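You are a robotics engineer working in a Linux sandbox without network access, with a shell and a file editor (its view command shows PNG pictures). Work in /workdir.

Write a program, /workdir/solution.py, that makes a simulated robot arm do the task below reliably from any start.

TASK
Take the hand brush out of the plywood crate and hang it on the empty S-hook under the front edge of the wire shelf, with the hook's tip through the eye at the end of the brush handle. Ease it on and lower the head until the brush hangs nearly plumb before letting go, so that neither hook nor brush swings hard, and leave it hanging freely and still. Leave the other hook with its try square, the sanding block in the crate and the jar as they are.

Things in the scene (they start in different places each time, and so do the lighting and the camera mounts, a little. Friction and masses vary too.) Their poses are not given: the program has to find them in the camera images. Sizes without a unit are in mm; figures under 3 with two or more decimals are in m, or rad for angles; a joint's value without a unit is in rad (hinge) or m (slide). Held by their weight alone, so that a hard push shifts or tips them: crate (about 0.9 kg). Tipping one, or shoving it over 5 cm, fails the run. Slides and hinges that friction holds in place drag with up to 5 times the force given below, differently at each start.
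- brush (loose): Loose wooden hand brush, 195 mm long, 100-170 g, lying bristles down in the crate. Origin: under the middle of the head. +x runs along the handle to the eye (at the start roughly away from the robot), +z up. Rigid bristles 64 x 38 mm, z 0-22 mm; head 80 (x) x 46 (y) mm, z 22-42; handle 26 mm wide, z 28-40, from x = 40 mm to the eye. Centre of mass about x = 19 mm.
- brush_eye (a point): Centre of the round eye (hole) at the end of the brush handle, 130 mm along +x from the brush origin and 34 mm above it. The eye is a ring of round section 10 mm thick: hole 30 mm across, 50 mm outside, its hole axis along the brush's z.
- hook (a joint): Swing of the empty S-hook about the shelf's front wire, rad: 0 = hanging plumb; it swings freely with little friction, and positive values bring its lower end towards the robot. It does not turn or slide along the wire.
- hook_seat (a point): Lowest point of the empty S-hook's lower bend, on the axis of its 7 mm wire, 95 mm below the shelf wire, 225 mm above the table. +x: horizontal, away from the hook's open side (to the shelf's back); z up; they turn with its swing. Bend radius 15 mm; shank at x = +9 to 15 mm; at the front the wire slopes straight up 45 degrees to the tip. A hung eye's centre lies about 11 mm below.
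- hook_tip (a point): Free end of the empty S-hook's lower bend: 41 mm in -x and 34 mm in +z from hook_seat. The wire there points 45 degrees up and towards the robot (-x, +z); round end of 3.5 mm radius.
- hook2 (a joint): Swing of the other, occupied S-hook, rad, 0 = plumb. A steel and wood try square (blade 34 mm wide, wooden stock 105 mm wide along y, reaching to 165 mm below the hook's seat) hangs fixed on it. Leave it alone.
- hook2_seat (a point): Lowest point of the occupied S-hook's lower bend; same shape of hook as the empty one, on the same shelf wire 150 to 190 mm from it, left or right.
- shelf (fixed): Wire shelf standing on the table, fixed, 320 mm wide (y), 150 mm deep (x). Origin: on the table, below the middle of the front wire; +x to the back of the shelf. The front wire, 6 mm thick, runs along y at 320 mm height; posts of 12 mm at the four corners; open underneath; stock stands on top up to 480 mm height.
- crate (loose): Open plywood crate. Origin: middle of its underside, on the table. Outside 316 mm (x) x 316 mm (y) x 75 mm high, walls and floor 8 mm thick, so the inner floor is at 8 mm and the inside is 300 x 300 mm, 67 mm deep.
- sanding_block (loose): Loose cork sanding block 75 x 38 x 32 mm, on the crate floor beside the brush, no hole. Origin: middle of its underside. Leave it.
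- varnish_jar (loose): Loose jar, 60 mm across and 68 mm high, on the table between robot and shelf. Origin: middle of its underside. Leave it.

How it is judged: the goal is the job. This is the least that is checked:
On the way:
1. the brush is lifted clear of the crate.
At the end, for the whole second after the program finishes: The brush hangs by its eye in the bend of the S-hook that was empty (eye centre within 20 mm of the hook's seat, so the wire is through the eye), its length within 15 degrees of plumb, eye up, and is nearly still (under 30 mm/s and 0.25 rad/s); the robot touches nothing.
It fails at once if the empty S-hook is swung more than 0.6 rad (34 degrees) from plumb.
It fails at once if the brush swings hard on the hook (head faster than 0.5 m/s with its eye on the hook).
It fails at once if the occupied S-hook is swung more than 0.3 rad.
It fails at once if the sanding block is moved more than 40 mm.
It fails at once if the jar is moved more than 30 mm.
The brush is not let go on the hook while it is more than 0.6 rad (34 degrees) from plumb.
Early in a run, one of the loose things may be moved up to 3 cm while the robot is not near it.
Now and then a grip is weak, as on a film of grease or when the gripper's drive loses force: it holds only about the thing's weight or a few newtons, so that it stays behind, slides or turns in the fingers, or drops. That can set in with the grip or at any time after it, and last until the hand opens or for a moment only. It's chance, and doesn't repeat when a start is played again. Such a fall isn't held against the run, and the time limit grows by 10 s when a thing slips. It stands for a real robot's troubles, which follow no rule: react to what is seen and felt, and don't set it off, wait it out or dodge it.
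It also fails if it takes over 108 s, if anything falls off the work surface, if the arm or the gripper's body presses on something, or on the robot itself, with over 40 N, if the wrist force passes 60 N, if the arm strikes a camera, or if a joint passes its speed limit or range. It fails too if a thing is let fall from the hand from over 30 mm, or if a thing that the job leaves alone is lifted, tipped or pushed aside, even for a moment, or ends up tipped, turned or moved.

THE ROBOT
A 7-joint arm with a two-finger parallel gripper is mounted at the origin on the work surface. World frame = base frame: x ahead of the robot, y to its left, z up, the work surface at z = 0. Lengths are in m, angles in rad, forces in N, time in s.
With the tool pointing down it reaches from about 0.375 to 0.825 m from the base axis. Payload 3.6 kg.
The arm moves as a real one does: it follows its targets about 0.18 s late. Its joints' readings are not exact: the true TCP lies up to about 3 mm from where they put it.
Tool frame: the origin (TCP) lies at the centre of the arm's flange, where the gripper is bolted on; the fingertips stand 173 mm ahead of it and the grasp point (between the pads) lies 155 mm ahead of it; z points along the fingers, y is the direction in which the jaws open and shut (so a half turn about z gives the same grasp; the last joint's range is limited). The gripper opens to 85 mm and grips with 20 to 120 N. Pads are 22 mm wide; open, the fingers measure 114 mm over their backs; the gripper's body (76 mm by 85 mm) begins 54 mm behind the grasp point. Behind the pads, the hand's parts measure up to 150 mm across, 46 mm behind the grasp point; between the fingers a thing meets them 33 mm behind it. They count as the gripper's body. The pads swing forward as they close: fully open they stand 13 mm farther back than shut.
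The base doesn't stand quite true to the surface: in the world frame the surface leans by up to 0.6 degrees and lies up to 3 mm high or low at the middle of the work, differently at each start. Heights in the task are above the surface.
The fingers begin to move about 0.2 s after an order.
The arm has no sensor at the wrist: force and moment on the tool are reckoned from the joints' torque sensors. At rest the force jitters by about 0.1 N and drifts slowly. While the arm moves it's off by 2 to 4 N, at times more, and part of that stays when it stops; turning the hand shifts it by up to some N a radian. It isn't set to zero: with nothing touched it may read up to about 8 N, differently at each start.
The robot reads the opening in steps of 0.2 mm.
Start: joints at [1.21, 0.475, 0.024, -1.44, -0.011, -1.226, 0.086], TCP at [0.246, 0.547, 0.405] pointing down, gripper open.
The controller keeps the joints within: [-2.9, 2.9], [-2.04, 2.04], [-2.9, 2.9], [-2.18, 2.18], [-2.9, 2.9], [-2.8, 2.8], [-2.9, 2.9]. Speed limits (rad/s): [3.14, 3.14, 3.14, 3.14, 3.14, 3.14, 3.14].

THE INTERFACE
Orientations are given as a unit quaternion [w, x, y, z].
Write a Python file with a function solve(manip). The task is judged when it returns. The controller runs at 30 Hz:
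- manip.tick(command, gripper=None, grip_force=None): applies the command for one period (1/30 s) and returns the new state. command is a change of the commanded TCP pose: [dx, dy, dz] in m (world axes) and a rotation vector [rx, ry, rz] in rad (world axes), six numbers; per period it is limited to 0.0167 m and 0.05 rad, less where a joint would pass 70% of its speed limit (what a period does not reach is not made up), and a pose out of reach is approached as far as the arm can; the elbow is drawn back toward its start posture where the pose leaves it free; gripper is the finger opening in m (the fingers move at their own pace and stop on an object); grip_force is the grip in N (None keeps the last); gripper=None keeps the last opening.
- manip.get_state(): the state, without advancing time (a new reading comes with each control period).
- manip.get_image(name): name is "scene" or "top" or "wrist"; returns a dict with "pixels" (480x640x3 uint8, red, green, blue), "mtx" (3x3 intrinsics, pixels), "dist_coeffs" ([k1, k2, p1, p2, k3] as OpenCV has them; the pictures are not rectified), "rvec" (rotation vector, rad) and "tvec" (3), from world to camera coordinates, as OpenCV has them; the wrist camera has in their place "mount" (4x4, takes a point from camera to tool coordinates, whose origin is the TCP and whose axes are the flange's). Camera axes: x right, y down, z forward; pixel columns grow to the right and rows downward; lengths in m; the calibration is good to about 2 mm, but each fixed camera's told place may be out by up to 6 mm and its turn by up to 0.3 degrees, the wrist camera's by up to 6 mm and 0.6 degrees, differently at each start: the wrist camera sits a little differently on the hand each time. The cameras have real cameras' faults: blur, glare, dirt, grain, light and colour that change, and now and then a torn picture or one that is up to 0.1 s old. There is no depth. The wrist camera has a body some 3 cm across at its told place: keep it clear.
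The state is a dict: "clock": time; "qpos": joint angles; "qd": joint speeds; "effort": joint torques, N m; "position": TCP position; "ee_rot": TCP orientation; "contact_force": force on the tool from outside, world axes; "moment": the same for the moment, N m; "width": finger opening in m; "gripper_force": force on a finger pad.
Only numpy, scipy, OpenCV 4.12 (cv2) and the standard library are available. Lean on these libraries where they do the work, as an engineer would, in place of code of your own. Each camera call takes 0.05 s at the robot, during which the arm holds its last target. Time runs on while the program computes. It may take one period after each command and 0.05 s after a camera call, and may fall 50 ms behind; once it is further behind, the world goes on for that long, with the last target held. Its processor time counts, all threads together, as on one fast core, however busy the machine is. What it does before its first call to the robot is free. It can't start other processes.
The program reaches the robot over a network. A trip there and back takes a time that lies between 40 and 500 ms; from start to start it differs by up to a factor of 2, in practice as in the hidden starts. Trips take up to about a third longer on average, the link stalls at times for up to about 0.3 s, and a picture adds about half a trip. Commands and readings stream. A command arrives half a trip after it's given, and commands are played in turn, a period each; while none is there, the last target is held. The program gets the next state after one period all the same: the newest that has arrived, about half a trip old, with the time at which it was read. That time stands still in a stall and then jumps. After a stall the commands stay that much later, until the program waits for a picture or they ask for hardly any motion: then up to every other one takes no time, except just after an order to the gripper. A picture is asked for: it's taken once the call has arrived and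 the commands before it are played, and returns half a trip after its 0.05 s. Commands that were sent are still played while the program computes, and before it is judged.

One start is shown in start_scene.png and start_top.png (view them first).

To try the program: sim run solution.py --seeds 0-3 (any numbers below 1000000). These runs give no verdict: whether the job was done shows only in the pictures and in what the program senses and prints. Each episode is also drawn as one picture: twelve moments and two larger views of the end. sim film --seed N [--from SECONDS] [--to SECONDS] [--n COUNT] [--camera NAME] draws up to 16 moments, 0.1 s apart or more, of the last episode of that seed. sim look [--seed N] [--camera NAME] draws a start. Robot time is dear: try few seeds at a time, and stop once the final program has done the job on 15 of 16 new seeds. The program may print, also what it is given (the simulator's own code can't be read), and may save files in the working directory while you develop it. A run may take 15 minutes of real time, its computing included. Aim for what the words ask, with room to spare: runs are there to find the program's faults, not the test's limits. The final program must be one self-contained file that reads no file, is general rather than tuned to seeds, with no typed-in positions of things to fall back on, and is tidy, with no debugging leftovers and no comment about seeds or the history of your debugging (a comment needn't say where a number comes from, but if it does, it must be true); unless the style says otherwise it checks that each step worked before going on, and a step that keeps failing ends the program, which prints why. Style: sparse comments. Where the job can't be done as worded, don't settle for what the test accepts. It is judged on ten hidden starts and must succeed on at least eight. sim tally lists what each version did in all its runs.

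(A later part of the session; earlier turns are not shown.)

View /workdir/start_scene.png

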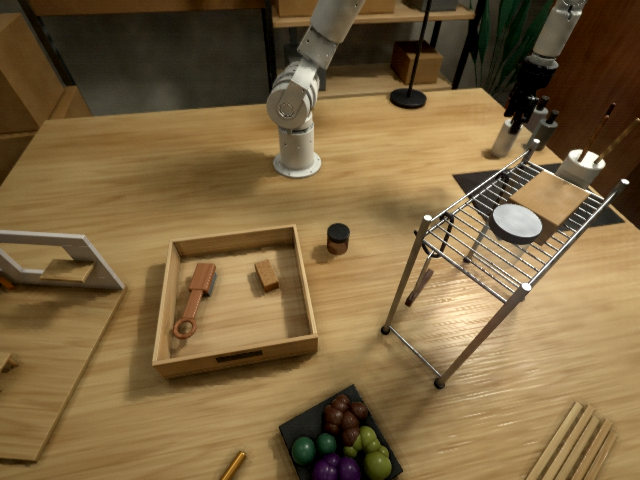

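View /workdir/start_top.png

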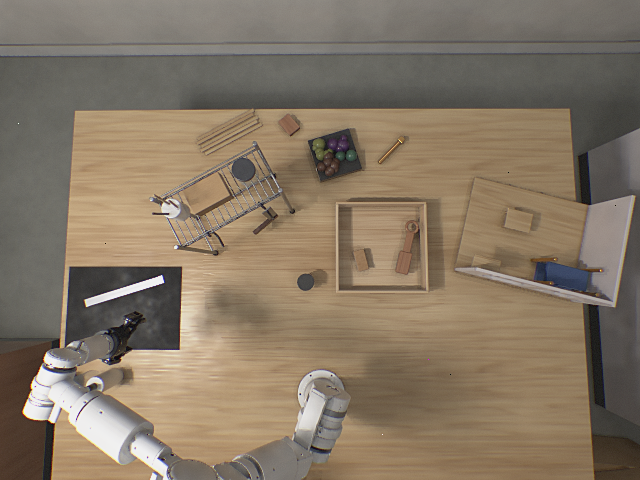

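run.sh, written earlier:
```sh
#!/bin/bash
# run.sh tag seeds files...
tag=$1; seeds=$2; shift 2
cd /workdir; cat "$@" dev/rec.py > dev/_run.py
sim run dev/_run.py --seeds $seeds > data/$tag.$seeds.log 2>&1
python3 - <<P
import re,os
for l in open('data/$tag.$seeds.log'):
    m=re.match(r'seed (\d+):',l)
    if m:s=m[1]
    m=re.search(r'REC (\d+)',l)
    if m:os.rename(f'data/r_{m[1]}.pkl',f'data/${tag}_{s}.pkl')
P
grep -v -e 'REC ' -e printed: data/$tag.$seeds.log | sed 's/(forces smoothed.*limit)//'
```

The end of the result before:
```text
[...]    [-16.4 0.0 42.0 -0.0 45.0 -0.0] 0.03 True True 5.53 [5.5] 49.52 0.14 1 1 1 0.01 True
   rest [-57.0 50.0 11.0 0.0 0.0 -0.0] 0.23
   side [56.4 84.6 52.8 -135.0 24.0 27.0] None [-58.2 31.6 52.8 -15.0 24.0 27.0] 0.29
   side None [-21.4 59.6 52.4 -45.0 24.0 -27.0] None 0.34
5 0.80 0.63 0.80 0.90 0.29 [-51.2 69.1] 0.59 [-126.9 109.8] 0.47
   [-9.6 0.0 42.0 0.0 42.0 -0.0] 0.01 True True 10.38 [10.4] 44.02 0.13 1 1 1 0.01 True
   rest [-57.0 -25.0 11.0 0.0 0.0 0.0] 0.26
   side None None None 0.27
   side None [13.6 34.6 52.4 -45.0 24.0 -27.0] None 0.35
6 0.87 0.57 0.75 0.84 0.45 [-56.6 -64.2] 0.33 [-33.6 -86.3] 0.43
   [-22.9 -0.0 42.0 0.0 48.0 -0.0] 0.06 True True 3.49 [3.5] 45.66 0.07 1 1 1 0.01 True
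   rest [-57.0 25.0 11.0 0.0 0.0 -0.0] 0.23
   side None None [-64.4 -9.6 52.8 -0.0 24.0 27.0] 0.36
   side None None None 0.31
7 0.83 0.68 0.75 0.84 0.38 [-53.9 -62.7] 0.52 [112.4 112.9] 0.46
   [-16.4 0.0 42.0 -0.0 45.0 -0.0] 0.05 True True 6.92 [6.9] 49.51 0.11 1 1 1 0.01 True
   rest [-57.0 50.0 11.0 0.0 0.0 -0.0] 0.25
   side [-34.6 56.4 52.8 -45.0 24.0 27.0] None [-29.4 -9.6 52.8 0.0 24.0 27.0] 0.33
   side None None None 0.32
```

```bash
cd /workdir/dev; cat > ed.py <<'E'
def ed(f,*pairs):
    s=open('/workdir/dev/'+f).read()
    for a,b in zip(pairs[::2],pairs[1::2]):
        assert s.count(a)==1,(s.count(a),a)
        s=s.replace(a,b)
    open('/workdir/dev/'+f,'w').write(s)
E
python3 - <<'E'
from ed import ed
ed('p1_vision.py','''red=False, avoid=None):
    """Finds a level outline (rows of x, y, direction of the normal) at height z."""''','''red=0., avoid=None):
    """Finds a level outline (rows of x, y, normal's direction) at height z; `red` weighs redness against contrast."""''',
'''        slope = np.array(np.gradient(flat[..., 1 if red else 0]))
        size = norm(slope, axis=0)
        seen = ((uv > 0) & (uv < (639, 479))).all(2) & allowed
        if seen.any():
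            along = np.tensordot(directions, seen * slope / (size + 2 * np.median(size[seen]) + 1e-3), 1)
            layers += (-along if red else abs(along)) / len(views)
''','''        seen = ((uv > 0) & (uv < (639, 479 if view.tool is None else 310))).all(2) & allowed
        for channel, share in enumerate((1 - red, red)):
            if share and seen.any():
                slope = np.array(np.gradient(flat[..., channel]))
                size = norm(slope, axis=0)
                along = np.tensordot(directions, seen * slope / (size + 2 * np.median(size[seen]) + 1e-3), 1)
                layers += (-along if channel else abs(along)) * (share / len(views))
''',
'''    return find_outline(views, rectangle(.0375, .019, 7), .04, np.arange(0, 180, 5) * DEG, around(crate[:2, 3], .125),
                        red=True, avoid=apply(brush, BRUSH_BALLS[:, :3]))''','''    walls = [apply(crate, rectangle(h, h, 30)) for h in (.145, .165, .185)]
    return find_outline(views, rectangle(.0375, .019, 7), .038, np.arange(0, 180, 5) * DEG, around(crate[:2, 3], .125),
                        red=.6, avoid=np.vstack([apply(brush, BRUSH_BALLS[:, :3]), *walls]))''',
'area, red=True)','area, red=1)')
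ed('p3_job.py','''    shelf = crate = jar = hook = other_hook = block = None
''','''    shelf = crate = jar = hook = other_hook = block = None
    crate_floor = .008
''',
'''        return .008 if abs(inv(self.crate) @ T)[:2, 3].max() < .158 else 0.''','''        return self.crate_floor if abs(inv(self.crate) @ T)[:2, 3].max() < .158 else self.hook[2, 3] - SEAT_HEIGHT''',
'''        block, block_score = max((find_block([v], world.crate, brush) for v in (view, scene)), key=lambda b: b[1])
        if block_score > .35:''','''        block, block_score = find_block([view], world.crate, brush)
        if block_score > .38:''',
'''        return brush if quality > .5 and colour_match(view, brush) > .45 else None, view''','''        if quality < .5 or colour_match(view, brush) < max(.25, colour_match(view, brush @ FLIP)):
            return None, view
        if self.held is None:
            self.world.crate_floor = brush[2, 3]
        return brush, view''',
'grounded(tool @ self.held, .010)','grounded(tool @ self.held, self.world.floor(tool @ GRASP_POINT) + .003)')
s=open('p3_job.py').read()
a=s.index('    @cached_property\n    def spots');b=s.index('        for _, tool in sorted(ranked')
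s=s[:a]+'''    def resting_place(self, held, width, tolerance=np.inf):
        """A tool pose that lays the brush down, flat or so that it settles flat, in the crate if it can."""
        spots = [(self.crate @ shift(x, y, self.crate_floor) @ yawed(yaw * DEG), abs(yaw) / 60 + 5 * np.hypot(x, y))
                 for x in (-.07, -.035, 0, .035, .07) for y in (-.08, -.05, -.025, 0, .025, .05, .08)
                 for yaw in (0, -15, 15, -45, 45, -90, 90, -135, 135, 180)]
        spots += [(self.shelf @ shift(-.16, y, self.floor(self.shelf)) @ yawed(yaw * DEG), 2 + abs(yaw) / 180)
                  for y in (-.06, 0, .06, .12, .18) for yaw in range(-150, 181, 30)]
        hand, ranked = hand_balls(width + SPARE_OPENING), []
        for pitch, roll, extra in ((0, 0, 0), (0, 180, 1), (0, 27, 2), (0, -27, 2), (-12, 0, 3), (-12, 180, 4),
                                   (-24, 0, 6), (-24, 180, 7)):
            lying = lie(pitch, roll, .003)
            tool = lying @ inv(held)
            if tool[2, 2] > -.4 or (moved(tool, hand)[:, 2] - hand[:, 3]).min() < .004:
                continue
            for spot, cost in spots:
                if cost + extra < tolerance:
                    gap = min(self.clearance(moved(spot @ lying, BRUSH_BALLS)),
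                              self.clearance(moved(spot @ tool, hand)) + .006)
                    if gap > .01:
                        ranked.append((cost + extra - 40 * min(gap, .03), spot @ tool))
'''+s[b:].replace('[:25]','[:40]')
open('p3_job.py','w').write(s)
ed('t8.py',"for v in (V[5],V[0])]","for v in (V[5],V[4])]","[:3]:","[:6]:","o.append(None if p is None else inv(w.crate)@p@h)","o.append(None if p is None else sh(inv(w.crate)@p@h)[[0,1,3]])")
E
cat p1_vision.py p2_arm.py p3_job.py log.py > full.py; python3 t8.py | grep -v -e rest -e True
cat > inject.py <<'E'


class _Loosen:
    """Test only: loosens the fingers once, _AT s after the first grip, by _BY m for _FOR s."""
    def __init__(s, m): s.m=m; s.t0=None; s.n=0; s.last=0
    def get_state(s): return s.m.get_state()
    def get_image(s, n): return s.m.get_image(n)
    def tick(s, c, gripper=None, grip_force=None):
        st=s.m.get_state()
        if gripper is not None: s.last=gripper
        if gripper==0 and s.t0 is None: s.t0=st['clock']
        N=round(_FOR*30)
        if s.t0 and st['clock']>s.t0+_AT and s.n<=N and s.last==0:
            if s.n==0: gripper=st['width']+_BY; print('INJECT',st['clock'])
            if s.n==N: gripper=0
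            s.n+=1
        return s.m.tick(c, gripper=gripper, grip_force=grip_force)
_solve0=solve
def solve(m): _solve0(_Loosen(m))
E
cat > inj.sh <<'E'
#!/bin/bash
# inj.sh tag seed at by for
cd /workdir/dev; echo "_AT,_BY,_FOR=$3,$4,$5" > _cfg.py; ./run.sh $1 $2 dev/full.py dev/_cfg.py dev/inject.py
E
chmod +x inj.sh; ./run.sh b 8-11 dev/full.py
```

```text
0 0.75 0.61 0.65 0.43 0.29 [-49.1 -70.8] 0.54 [132.1 112.1] 0.13
   side None None None None [51.2 79.4 -135.0] None 0.20
   side None None None None [-64.4 -1.2 45.0] None 0.20
1 0.73 0.61 0.84 0.92 0.19 [-51.6 63.6] 0.53 [-116.0 -133.4] 0.00
   side None None None None [-57.0 -64.6 0.0] None 0.11
   side None None None None [54.6 32.0 -90.0] None 0.12
2 0.81 0.70 0.85 0.92 0.20 [-56.3 -69.4] 0.56 [126.2 20.1] 0.14
   side None None None None [51.2 79.4 -135.0] None 0.23
   side None None None None [-29.4 -1.2 45.0] None 0.21
3 0.80 0.67 0.69 0.84 0.34 [-32.1 86.9] 0.44 [104.6 127.7] 0.11
   side None None None None [-59.1 -79.8 15.0] None 0.14
   side None None None None [54.6 32.0 -90.0] None 0.13
4 0.84 0.75 0.76 0.91 0.25 [-28.8 -65.7] 0.56 [87.7 95.7] 0.15
   side None None None None [51.2 79.4 -135.0] None 0.23
   side None None None None [-64.4 -1.2 45.0] None 0.19
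5 0.80 0.63 0.80 0.90 0.29 [-51.3 72.1] 0.50 [-122.8 -127.2] 0.00
   side None None None None [-57.0 -64.6 0.0] None 0.11
   side None None None None [54.6 57.0 -90.0] None 0.14
6 0.87 0.57 0.75 0.84 0.45 [-37.4 -77.6] 0.37 [-113.6 -135.4] 0.00
   side None None None None [-146.8 517.9 -154.0] None 0.26
   side None None None None [-223.0 414.0 26.0] None 0.19
7 0.83 0.68 0.75 0.84 0.38 [-53.9 -62.7] 0.48 [125.5 93.4] 0.10
   side None None None None [51.2 79.4 -135.0] None 0.27
   side None None None None [54.6 82.0 -90.0] None 0.22
seed 8: ran (67.63 s, 1.25 s of it while the program computed)
  peaks : {'wrist_N': 17.29, 'joint_speed': 0.34}
    table 0.24 0.69 0.85 0.68 0.55 [594.0 246.0 0.0 28.0 0.0 0.0] [393.1 58.9 0.0 0.0 0.0 0.0]
    hook [-5.9 89.5 225.1 9.7 1.4 0.6] 0.80 1.80 0.17
    upright [461.0 -135.4 7.3 11.2 0.4 -0.1] 0.70 0.92
    things [-64.3 80.3 7.3 14.2 0.4 -0.1] 0.68 [408.1 55.9 0.0 0.0 0.0 0.0] 0.88 [-48.4 -88.7 0.0 88.0 0.0 0.0] 0.51
     14.2 s: moving the brush to where it can be gripped for hanging
    track 21.19 [20.2 -0.5 38.5 -0.0 2.0 -0.1] 0.65 44.32 91.60 -1.90
    track 24.29 [19.9 -0.1 40.2 0.2 0.8 0.2] 0.70 44.32 91.59 -1.80
    upright [463.3 -190.7 5.4 -2.7 0.2 0.1] 0.75 0.92
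    things [-57.0 24.3 5.4 0.3 0.2 0.1] 0.66 [408.1 55.9 0.0 0.0 0.0 0.0] 0.88 [-70.3 -71.8 0.0 163.0 0.0 0.0] 0.53
    direct 22.57 42.91 0.09
    near [460.0 -191.8 4.6 -2.0 0.3 0.2] 0.48
    track 39.21 [-26.0 0.2 38.3 -0.6 47.3 -0.4] 0.56 44.50 91.46 -1.39
    track 45.22 [-26.2 -0.1 38.6 -0.2 47.7 -0.1] 0.66 44.50 91.75 -2.04
    track 50.84 [-26.2 0.1 38.6 -0.8 47.8 -0.7] 0.66 44.50 91.79 -2.14
    seat 88 [1.4 -0.5 8.3] 7.08
    end 62.22 [-1.7 0.6 -1.7 -0.2 0.1 -0.6] 0.64 0.71
    end 63.19 [-1.9 1.1 -3.4 -0.0 0.1 -0.6] 0.65 0.74
    end 64.33 [-2.2 1.2 -3.6 0.0 0.1 -0.4] 0.65 0.73
    end 65.12 [-2.6 1.4 -3.9 0.0 0.2 -0.6] 0.65 0.72
    end 66.08 [-3.1 1.5 -3.9 0.0 0.2 -0.5] 0.65 0.71
     66.1 s: the brush hangs still on the hook
seed 9: ran (49.73 s, 0.89 s of it while the program computed)
  peaks : {'wrist_N': 11.57, 'joint_speed': 0.37}
    table 0.20 0.67 0.86 0.55 0.67 [618.0 190.0 0.0 28.0 0.0 0.0] [423.7 88.5 0.0 0.0 0.0 0.0]
    hook [-2.1 99.4 226.1 10.9 0.9 0.2] 0.81 1.69 0.14
    upright [490.6 -127.2 6.5 -9.5 0.4 -0.0] 0.81 0.92
    things [-45.4 73.8 6.5 -9.5 0.4 -0.0] 0.59 [423.7 85.5 0.0 0.0 0.0 0.0] 0.85 [-44.0 -65.0 0.0 15.0 0.0 0.0] 0.61
    direct 8.72 46.80 0.09
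    near [489.9 -126.7 8.2 -9.3 0.2 0.0] 0.60
    track 22.02 [-25.8 -0.5 43.0 0.9 49.3 -0.1] 0.58 44.14 91.35 -1.32
    track 27.68 [-25.8 -1.1 42.8 1.8 49.3 0.6] 0.67 44.14 91.56 -2.02
    track 33.46 [-25.7 -0.8 42.9 1.4 49.5 0.3] 0.64 44.14 91.61 -2.14
    seat 101 [1.0 -0.8 6.6] 7.91
    end 45.19 [-1.3 1.0 -1.8 0.5 -0.5 -0.1] 0.67 0.52
    end 46.17 [-1.5 1.7 -2.3 0.7 -0.4 0.1] 0.69 0.54
    end 47.31 [-2.0 1.8 -2.3 0.6 -0.4 -0.0] 0.68 0.54
    end 48.09 [-2.3 1.8 -2.6 0.7 -0.3 0.1] 0.68 0.54
     48.1 s: the brush hangs still on the hook
seed 10: ran (48.88 s, 0.9 s of it while the program computed)
  peaks : {'wrist_N': 12.06, 'joint_speed': 0.33}
    table 0.30 0.67 0.84 0.75 0.72 [622.0 186.0 0.0 17.0 0.0 0.0] [393.3 55.9 0.0 0.0 0.0 0.0]
    hook [-4.9 -75.2 228.2 11.1 0.9 0.8] 0.72 0.07 1.32
    upright [489.0 -141.3 9.1 -13.4 0.4 0.0] 0.82 0.92
    things [-51.6 65.3 9.1 -9.4 0.4 0.0] 0.63 [393.3 55.9 0.0 0.0 0.0 0.0] 0.85 [-41.7 -77.1 0.0 179.0 0.0 0.0] 0.45
    direct 19.82 47.57 0.15
    near [487.8 -139.6 9.3 -13.7 0.6 -0.0] 0.71
    track 21.23 [-17.1 -0.4 43.0 0.6 44.3 -0.4] 0.59 43.97 91.41 -1.33
    track 26.07 [-16.5 0.1 43.6 -0.2 44.5 -1.6] 0.76 43.97 91.63 -1.99
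    track 31.81 [-16.2 -0.0 43.5 0.0 44.7 -1.2] 0.75 43.97 91.69 -2.16
    seat 112 [1.2 -0.5 5.9] 9.59
    end 44.30 [-2.5 0.9 -2.3 -0.7 -0.0 0.4] 0.67 0.76
    end 45.30 [-3.5 0.0 -3.1 -1.0 0.1 0.0] 0.67 0.77
    end 46.45 [-4.1 -0.1 -3.4 -1.0 0.1 0.1] 0.68 0.77
    end 47.25 [-4.2 -0.5 -3.8 -1.1 0.1 -0.2] 0.68 0.77
     47.2 s: the brush hangs still on the hook
seed 11: stopped at 40.38 s: the force at the wrist passed 60 N (40.38 s, 2.18 s of it while the program computed)
  peaks : {'wrist_N': 60.96, 'joint_speed': 0.28}
    table 0.18 0.63 0.79 0.63 0.70 [570.0 206.0 0.0 16.0 0.0 0.0] [398.5 44.9 0.0 0.0 0.0 0.0]
    hook [6.8 96.0 221.3 10.1 1.2 -0.3] 0.84 0.86 0.13
    upright [456.0 -191.2 5.5 18.6 0.4 -0.1] 0.80 0.91
    things [-57.6 84.9 5.5 15.6 0.4 -0.1] 0.59 [413.5 41.9 0.0 0.0 0.0 0.0] 0.86 [-65.5 -64.7 0.0 172.0 0.0 0.0] 0.55
     12.5 s: moving the brush to where it can be gripped for hanging
    wide 0.20 0.34 0.19
    track 19.31 [0.6 2.3 30.9 -178.5 -73.3 179.2] 0.34 0.00 0.00 -1.87
     21.7 s: the brush did not come along as it was gripped
    upright [438.8 -142.6 0.3 1.2 0.0 -0.0] 0.75 0.88
    things [-67.8 137.5 0.3 -2.8 0.0 -0.0] 0.60 [413.5 41.9 0.0 0.0 0.0 0.0] 0.84 [-64.0 -69.7 0.0 171.0 0.0 0.0] 0.52
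     25.0 s: moving the brush to where it can be gripped for hanging
    track 31.45 [18.8 3.3 32.1 0.4 -1.7 0.1] 0.66 52.87 103.45 -1.96
     34.0 s: the brush did not come along as it was gripped
    upright [441.2 -147.8 3.7 2.6 0.3 -0.0] 0.76 0.87
    things [-72.0 133.1 3.7 -0.4 0.3 -0.0] 0.61 [413.5 41.9 0.0 0.0 0.0 0.0] 0.84 [-61.8 -52.8 0.0 172.0 0.0 0.0] 0.52
     36.9 s: moving the brush to where it can be gripped for hanging
seed 8 drawn, picture: /workdir/pics/film_27_8.png
seed 9 drawn, picture: /workdir/pics/film_27_9.png
seed 10 drawn, picture: /workdir/pics/film_27_10.png
seed 11 drawn, picture: /workdir/pics/film_27_11.png
4 run
```

```bash
cd /workdir/dev; sim film --seed 11 --from 15 --to 19.5 --n 12 --camera wrist; python3 - <<'E'
from v import *
d=rec('b_11');I=[i[1]['pixels'] for i in d['im']]
tile(I[5:14],3,'a.png')
for c,g,s in d['st'][::3]:
    if 15<s['clock']<19.5 or 28<s['clock']<31 or s['clock']>39: print(s['clock'],g,sh(tool(s)@GRASP_POINT@DOWN),s['contact_force'].round(1),round(s['width']*1e3,1),round(s['gripper_force']))
E
```

View /workdir/pics/a.png

```text
picture: /workdir/dev/pics/part_0_11.png
15.1 None [ 475.6 -184.4  134.3   18.7    0.4   -0.1] [-2.   2.1  1.5] 64.1 0
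15.2 None [ 475.5 -184.4  134.1   18.6    0.4   -0.1] [-1.8  1.9  1.5] 64.1 0
15.3 None [ 475.5 -184.4  134.    18.6    0.4   -0.1] [-1.6  1.8  1.7] 64.1 0
15.4 None [ 475.5 -184.4  133.8   18.6    0.4   -0.1] [-1.8  1.8  1.8] 64.1 0
15.5083 None [ 475.6 -184.4  133.3   18.6    0.4   -0.1] [-2.8  1.9  1.4] 64.1 0
15.6 None [ 475.7 -184.5  131.5   18.6    0.4   -0.1] [-1.   2.1  0.2] 64.1 0
15.7 None [ 475.7 -184.5  127.3   18.6    0.4   -0.1] [-1.3  1.4  0.2] 64.1 0
15.7833 None [ 475.6 -184.6  122.5   18.6    0.4   -0.1] [-1.5 -0.6  1.3] 64.1 0
15.9 None [ 475.5 -184.8  114.3   18.7    0.4   -0.1] [-2.6  0.7 -0.8] 64.1 0
16.0083 None [ 475.5 -184.9  106.1   18.7    0.4   -0.1] [-2.   0.3 -0.6] 64.1 0
16.1083 None [ 475.5 -184.8   98.4   18.7    0.4   -0.1] [-1.   2.1 -1.8] 64.1 0
16.2083 None [ 475.5 -184.8   90.6   18.7    0.4   -0.1] [-2.6  1.7 -0.2] 64.1 0
16.2833 None [ 475.5 -184.7   84.8   18.7    0.4   -0.1] [ 0.1  2.8 -1.1] 64.1 0
16.4083 None [ 475.4 -184.7   75.1   18.7    0.4   -0.1] [-2.3  2.3 -1.5] 64.1 0
16.4833 None [ 475.4 -184.7   69.2   18.7    0.4   -0.1] [-2.6  1.6 -1. ] 64.1 0
16.6 None [ 475.3 -184.7   60.4   18.7    0.4   -0.1] [-1.9  1.8 -1. ] 64.1 0
16.7 None [ 475.2 -184.7   53.8   18.7    0.4   -0.1] [-2.6  1.5  1.3] 64.1 0
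16.8 None [ 475.1 -184.7   48.8   18.7    0.5   -0. ] [-2.5  0.9 -1.7] 64.1 0
16.8917 None [ 475.1 -184.7   45.9   18.7    0.5   -0. ] [-2.8  3.  -0.7] 64.1 0
17.0 None [ 475.1 -184.7   44.3   18.7    0.5   -0. ] [-2.   2.4 -1. ] 64.1 0
17.1 None [ 475.1 -184.7   43.8   18.7    0.5   -0. ] [-2.3  1.2 -0.8] 64.1 0
17.2083 None [ 475.1 -184.7   43.6   18.7    0.5   -0. ] [-2.3  0.  -1. ] 64.1 0
17.2833 None [ 475.1 -184.7   43.5   18.7    0.5   -0. ] [-2.9  0.1 -1.2] 64.1 0
17.3833 None [ 475.1 -184.6   43.5   18.7    0.5   -0. ] [-2.8  0.  -1.8] 59.3 0
17.5 None [ 475.4 -184.7   43.9   18.7    0.4   -0.1] [-1.6  0.7  2.7] 44.3 92
17.6 None [ 475.4 -184.7   43.9   18.7    0.5   -0.1] [ 0.7  0.5 12.5] 44.3 93
17.7 None [ 475.4 -184.7   43.7   18.7    0.4   -0.1] [-0.1 -1.3  5.8] 44.3 93
17.8 None [ 475.4 -184.7   43.4   18.7    0.4   -0. ] [-0.5  1.3 -1.8] 45.9 5
17.9083 None [ 475.4 -184.6   43.3   18.7    0.4   -0. ] [-0.7  0.7 -1.6] 45.9 2
17.9833 None [ 475.4 -184.6   43.3   18.7    0.4   -0. ] [-0.5  0.7 -1.6] 45.9 2
18.1083 None [ 475.3 -184.6   43.3   18.7    0.4   -0. ] [-0.1  0.8 -1.8] 45.9 2
18.2 None [ 475.2 -184.6   43.3   18.7    0.4   -0. ] [-0.1  0.6 -2.3] 45.9 2
18.3 None [ 474.6 -184.5   43.3   18.7    0.5    0. ] [-0.2 -0.  -2. ] 45.9 2
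18.3917 None [ 473.5 -184.2   43.6   18.7    0.7    0.1] [-1.1  1.1 -2.3] 45.9 2
18.5 None [ 472.3 -183.9   47.2   18.7    0.8    0.2] [-1.6  2.5 -1. ] 45.9 2
18.6 None [ 472.9 -183.8   52.7   18.7    0.7    0.2] [-1.8  1.4 -0.7] 45.9 1
28.0083 None [ 458.7 -141.9  112.6    1.2    0.1   -0. ] [-2.6  2.2 -0.1] 64.1 0
28.1083 None [ 458.6 -141.9  105.1    1.2    0.1   -0. ] [-1.6  2.5  0.1] 64.1 0
28.2083 None [ 458.6 -141.9   97.4    1.2    0.1   -0.1] [-3.3  3.3  0.8] 64.1 0
28.2833 None [ 458.6 -141.9   91.5    1.2    0.1   -0.1] [-1.6  1.3  1.1] 64.1 0
28.4083 None [ 458.7 -141.8   81.5    1.2    0.1   -0. ] [-4.5  2.2 -0.6] 64.1 0
28.5 None [ 458.7 -141.8   74.2    1.2    0.1   -0. ] [-3.8  3.  -1.3] 64.1 0
28.6083 None [ 458.8 -141.8   65.5    1.2    0.1   -0. ] [-3.5  1.4 -0.6] 64.1 0
28.7083 None [ 458.8 -141.8   57.7    1.2    0.1   -0. ] [-1.2  1.8 -1.1] 64.1 0
28.7917 None [ 458.7 -141.8   51.7    1.2    0.1   -0. ] [-3.5  1.3  0.4] 64.1 0
28.9 0 [ 458.7 -141.8   45.4    1.2    0.1   -0. ] [-2.4  1.   1.3] 64.1 0
29.0083 None [ 458.6 -141.8   41.4    1.2    0.1   -0. ] [-3.5  0.2  0.6] 64.1 0
29.0917 None [ 458.7 -141.8   39.7    1.2    0.1    0. ] [-3.3  0.8 -0.1] 64.1 0
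29.2 None [ 458.8 -141.7   38.8    1.2    0.1    0. ] [-4.   1.3 -0.3] 64.1 0
29.3 None [ 458.8 -141.6   38.5    1.2    0.1    0. ] [-4.   1.  -0.1] 64.1 0
29.4 None [ 458.8 -141.5   38.4    1.2    0.1    0. ] [-4.1  0.9  0.2] 64.1 0
29.5083 None [ 458.3 -141.6   38.3    1.2    0.2    0.1] [-1.7  6.2  3.6] 60.5 0
29.6 None [ 459.1 -139.9   38.8    1.5    0.2   -0.2] [-5.5 -5.9 12.6] 53.2 87
29.7 None [ 459.1 -139.9   38.8    1.4    0.2   -0.1] [-4.   1.2 11.3] 53.2 87
29.8 None [ 459.1 -139.9   38.8    1.4    0.2   -0.1] [-3.3  2.3  7.9] 53.2 86
29.9 None [ 459.1 -139.9   38.8    1.4    0.2   -0.1] [-2.9  2.   7.7] 53.2 86
29.9833 None [ 459.1 -139.9   38.8    1.4    0.1   -0.1] [-3.3  2.   6.8] 53.2 86
30.0917 None [ 459.1 -139.9   38.8    1.4    0.1   -0.1] [-3.8  2.2  5.6] 53.2 86
30.1833 None [ 459.1 -139.9   38.8    1.4    0.1   -0.1] [-4.1  2.2  4.8] 53.2 86
30.3 None [ 459.1 -139.9   38.8    1.4    0.1   -0.2] [-4.2  2.   4. ] 53.2 86
30.4083 None [ 459.1 -139.9   38.8    1.4    0.1   -0.1] [-3.6  2.5  4.1] 53.2 86
30.5083 None [ 458.3 -140.1   38.9    1.6    0.2   -0.1] [-2.9  1.6 -1.4] 53.2 87
30.6 None [ 457.5 -140.5   40.6    1.7    0.4   -0. ] [-1.2  2.1 -3. ] 53.0 91
30.7 None [ 457.6 -140.3   45.4    1.4    0.3    0.2] [ 0.8  5.7 -8.9] 52.9 93
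30.7917 None [ 457.  -140.1   50.1    1.1    0.4    0.2] [-2.3  1.6 -9.2] 52.9 96
39.0333 None [ 461.5 -146.8  132.1    2.6    0.3   -0.1] [-2.3  2.3  0.4] 64.1 0
39.1333 None [ 461.2 -147.1  132.     2.6    0.3   -0.1] [-2.2  2.3 -0.1] 64.1 0
39.2417 None [ 461.1 -147.2  132.     2.6    0.4   -0.1] [-2.1  2.5 -0.2] 64.1 0
39.3333 None [ 461.  -147.   131.9    2.6    0.4   -0.1] [-2.3  3.   0.5] 64.1 0
39.4333 None [ 461.1 -146.9  131.7    2.6    0.4   -0.1] [-3.5  2.7 -0.1] 64.1 0
39.4333 None [ 461.1 -146.9  131.7    2.6    0.4   -0.1] [-3.5  2.7 -0.1] 64.1 0
39.625 None [ 462.2 -146.9  128.1    2.6    0.2   -0.1] [-2.4  1.5 -0.4] 64.1 0
39.7417 None [ 461.9 -146.8  122.5    2.6    0.2   -0.1] [-3.5  1.8 -0.3] 64.1 0
39.825 None [ 461.7 -146.7  118.5    2.6    0.3   -0.1] [-2.8  1.7 -0.2] 64.1 0
39.9333 None [ 461.7 -146.7  112.6    2.6    0.3   -0.1] [-1.8  1.2 -0.3] 64.1 0
40.0417 None [ 461.5 -146.6  104.9    2.6    0.3   -0. ] [-2.1  0.9 -1.4] 64.1 0
40.1333 None [ 461.4 -146.5   97.8    2.6    0.3   -0. ] [-3.4  1.7 -1.4] 64.1 0
```

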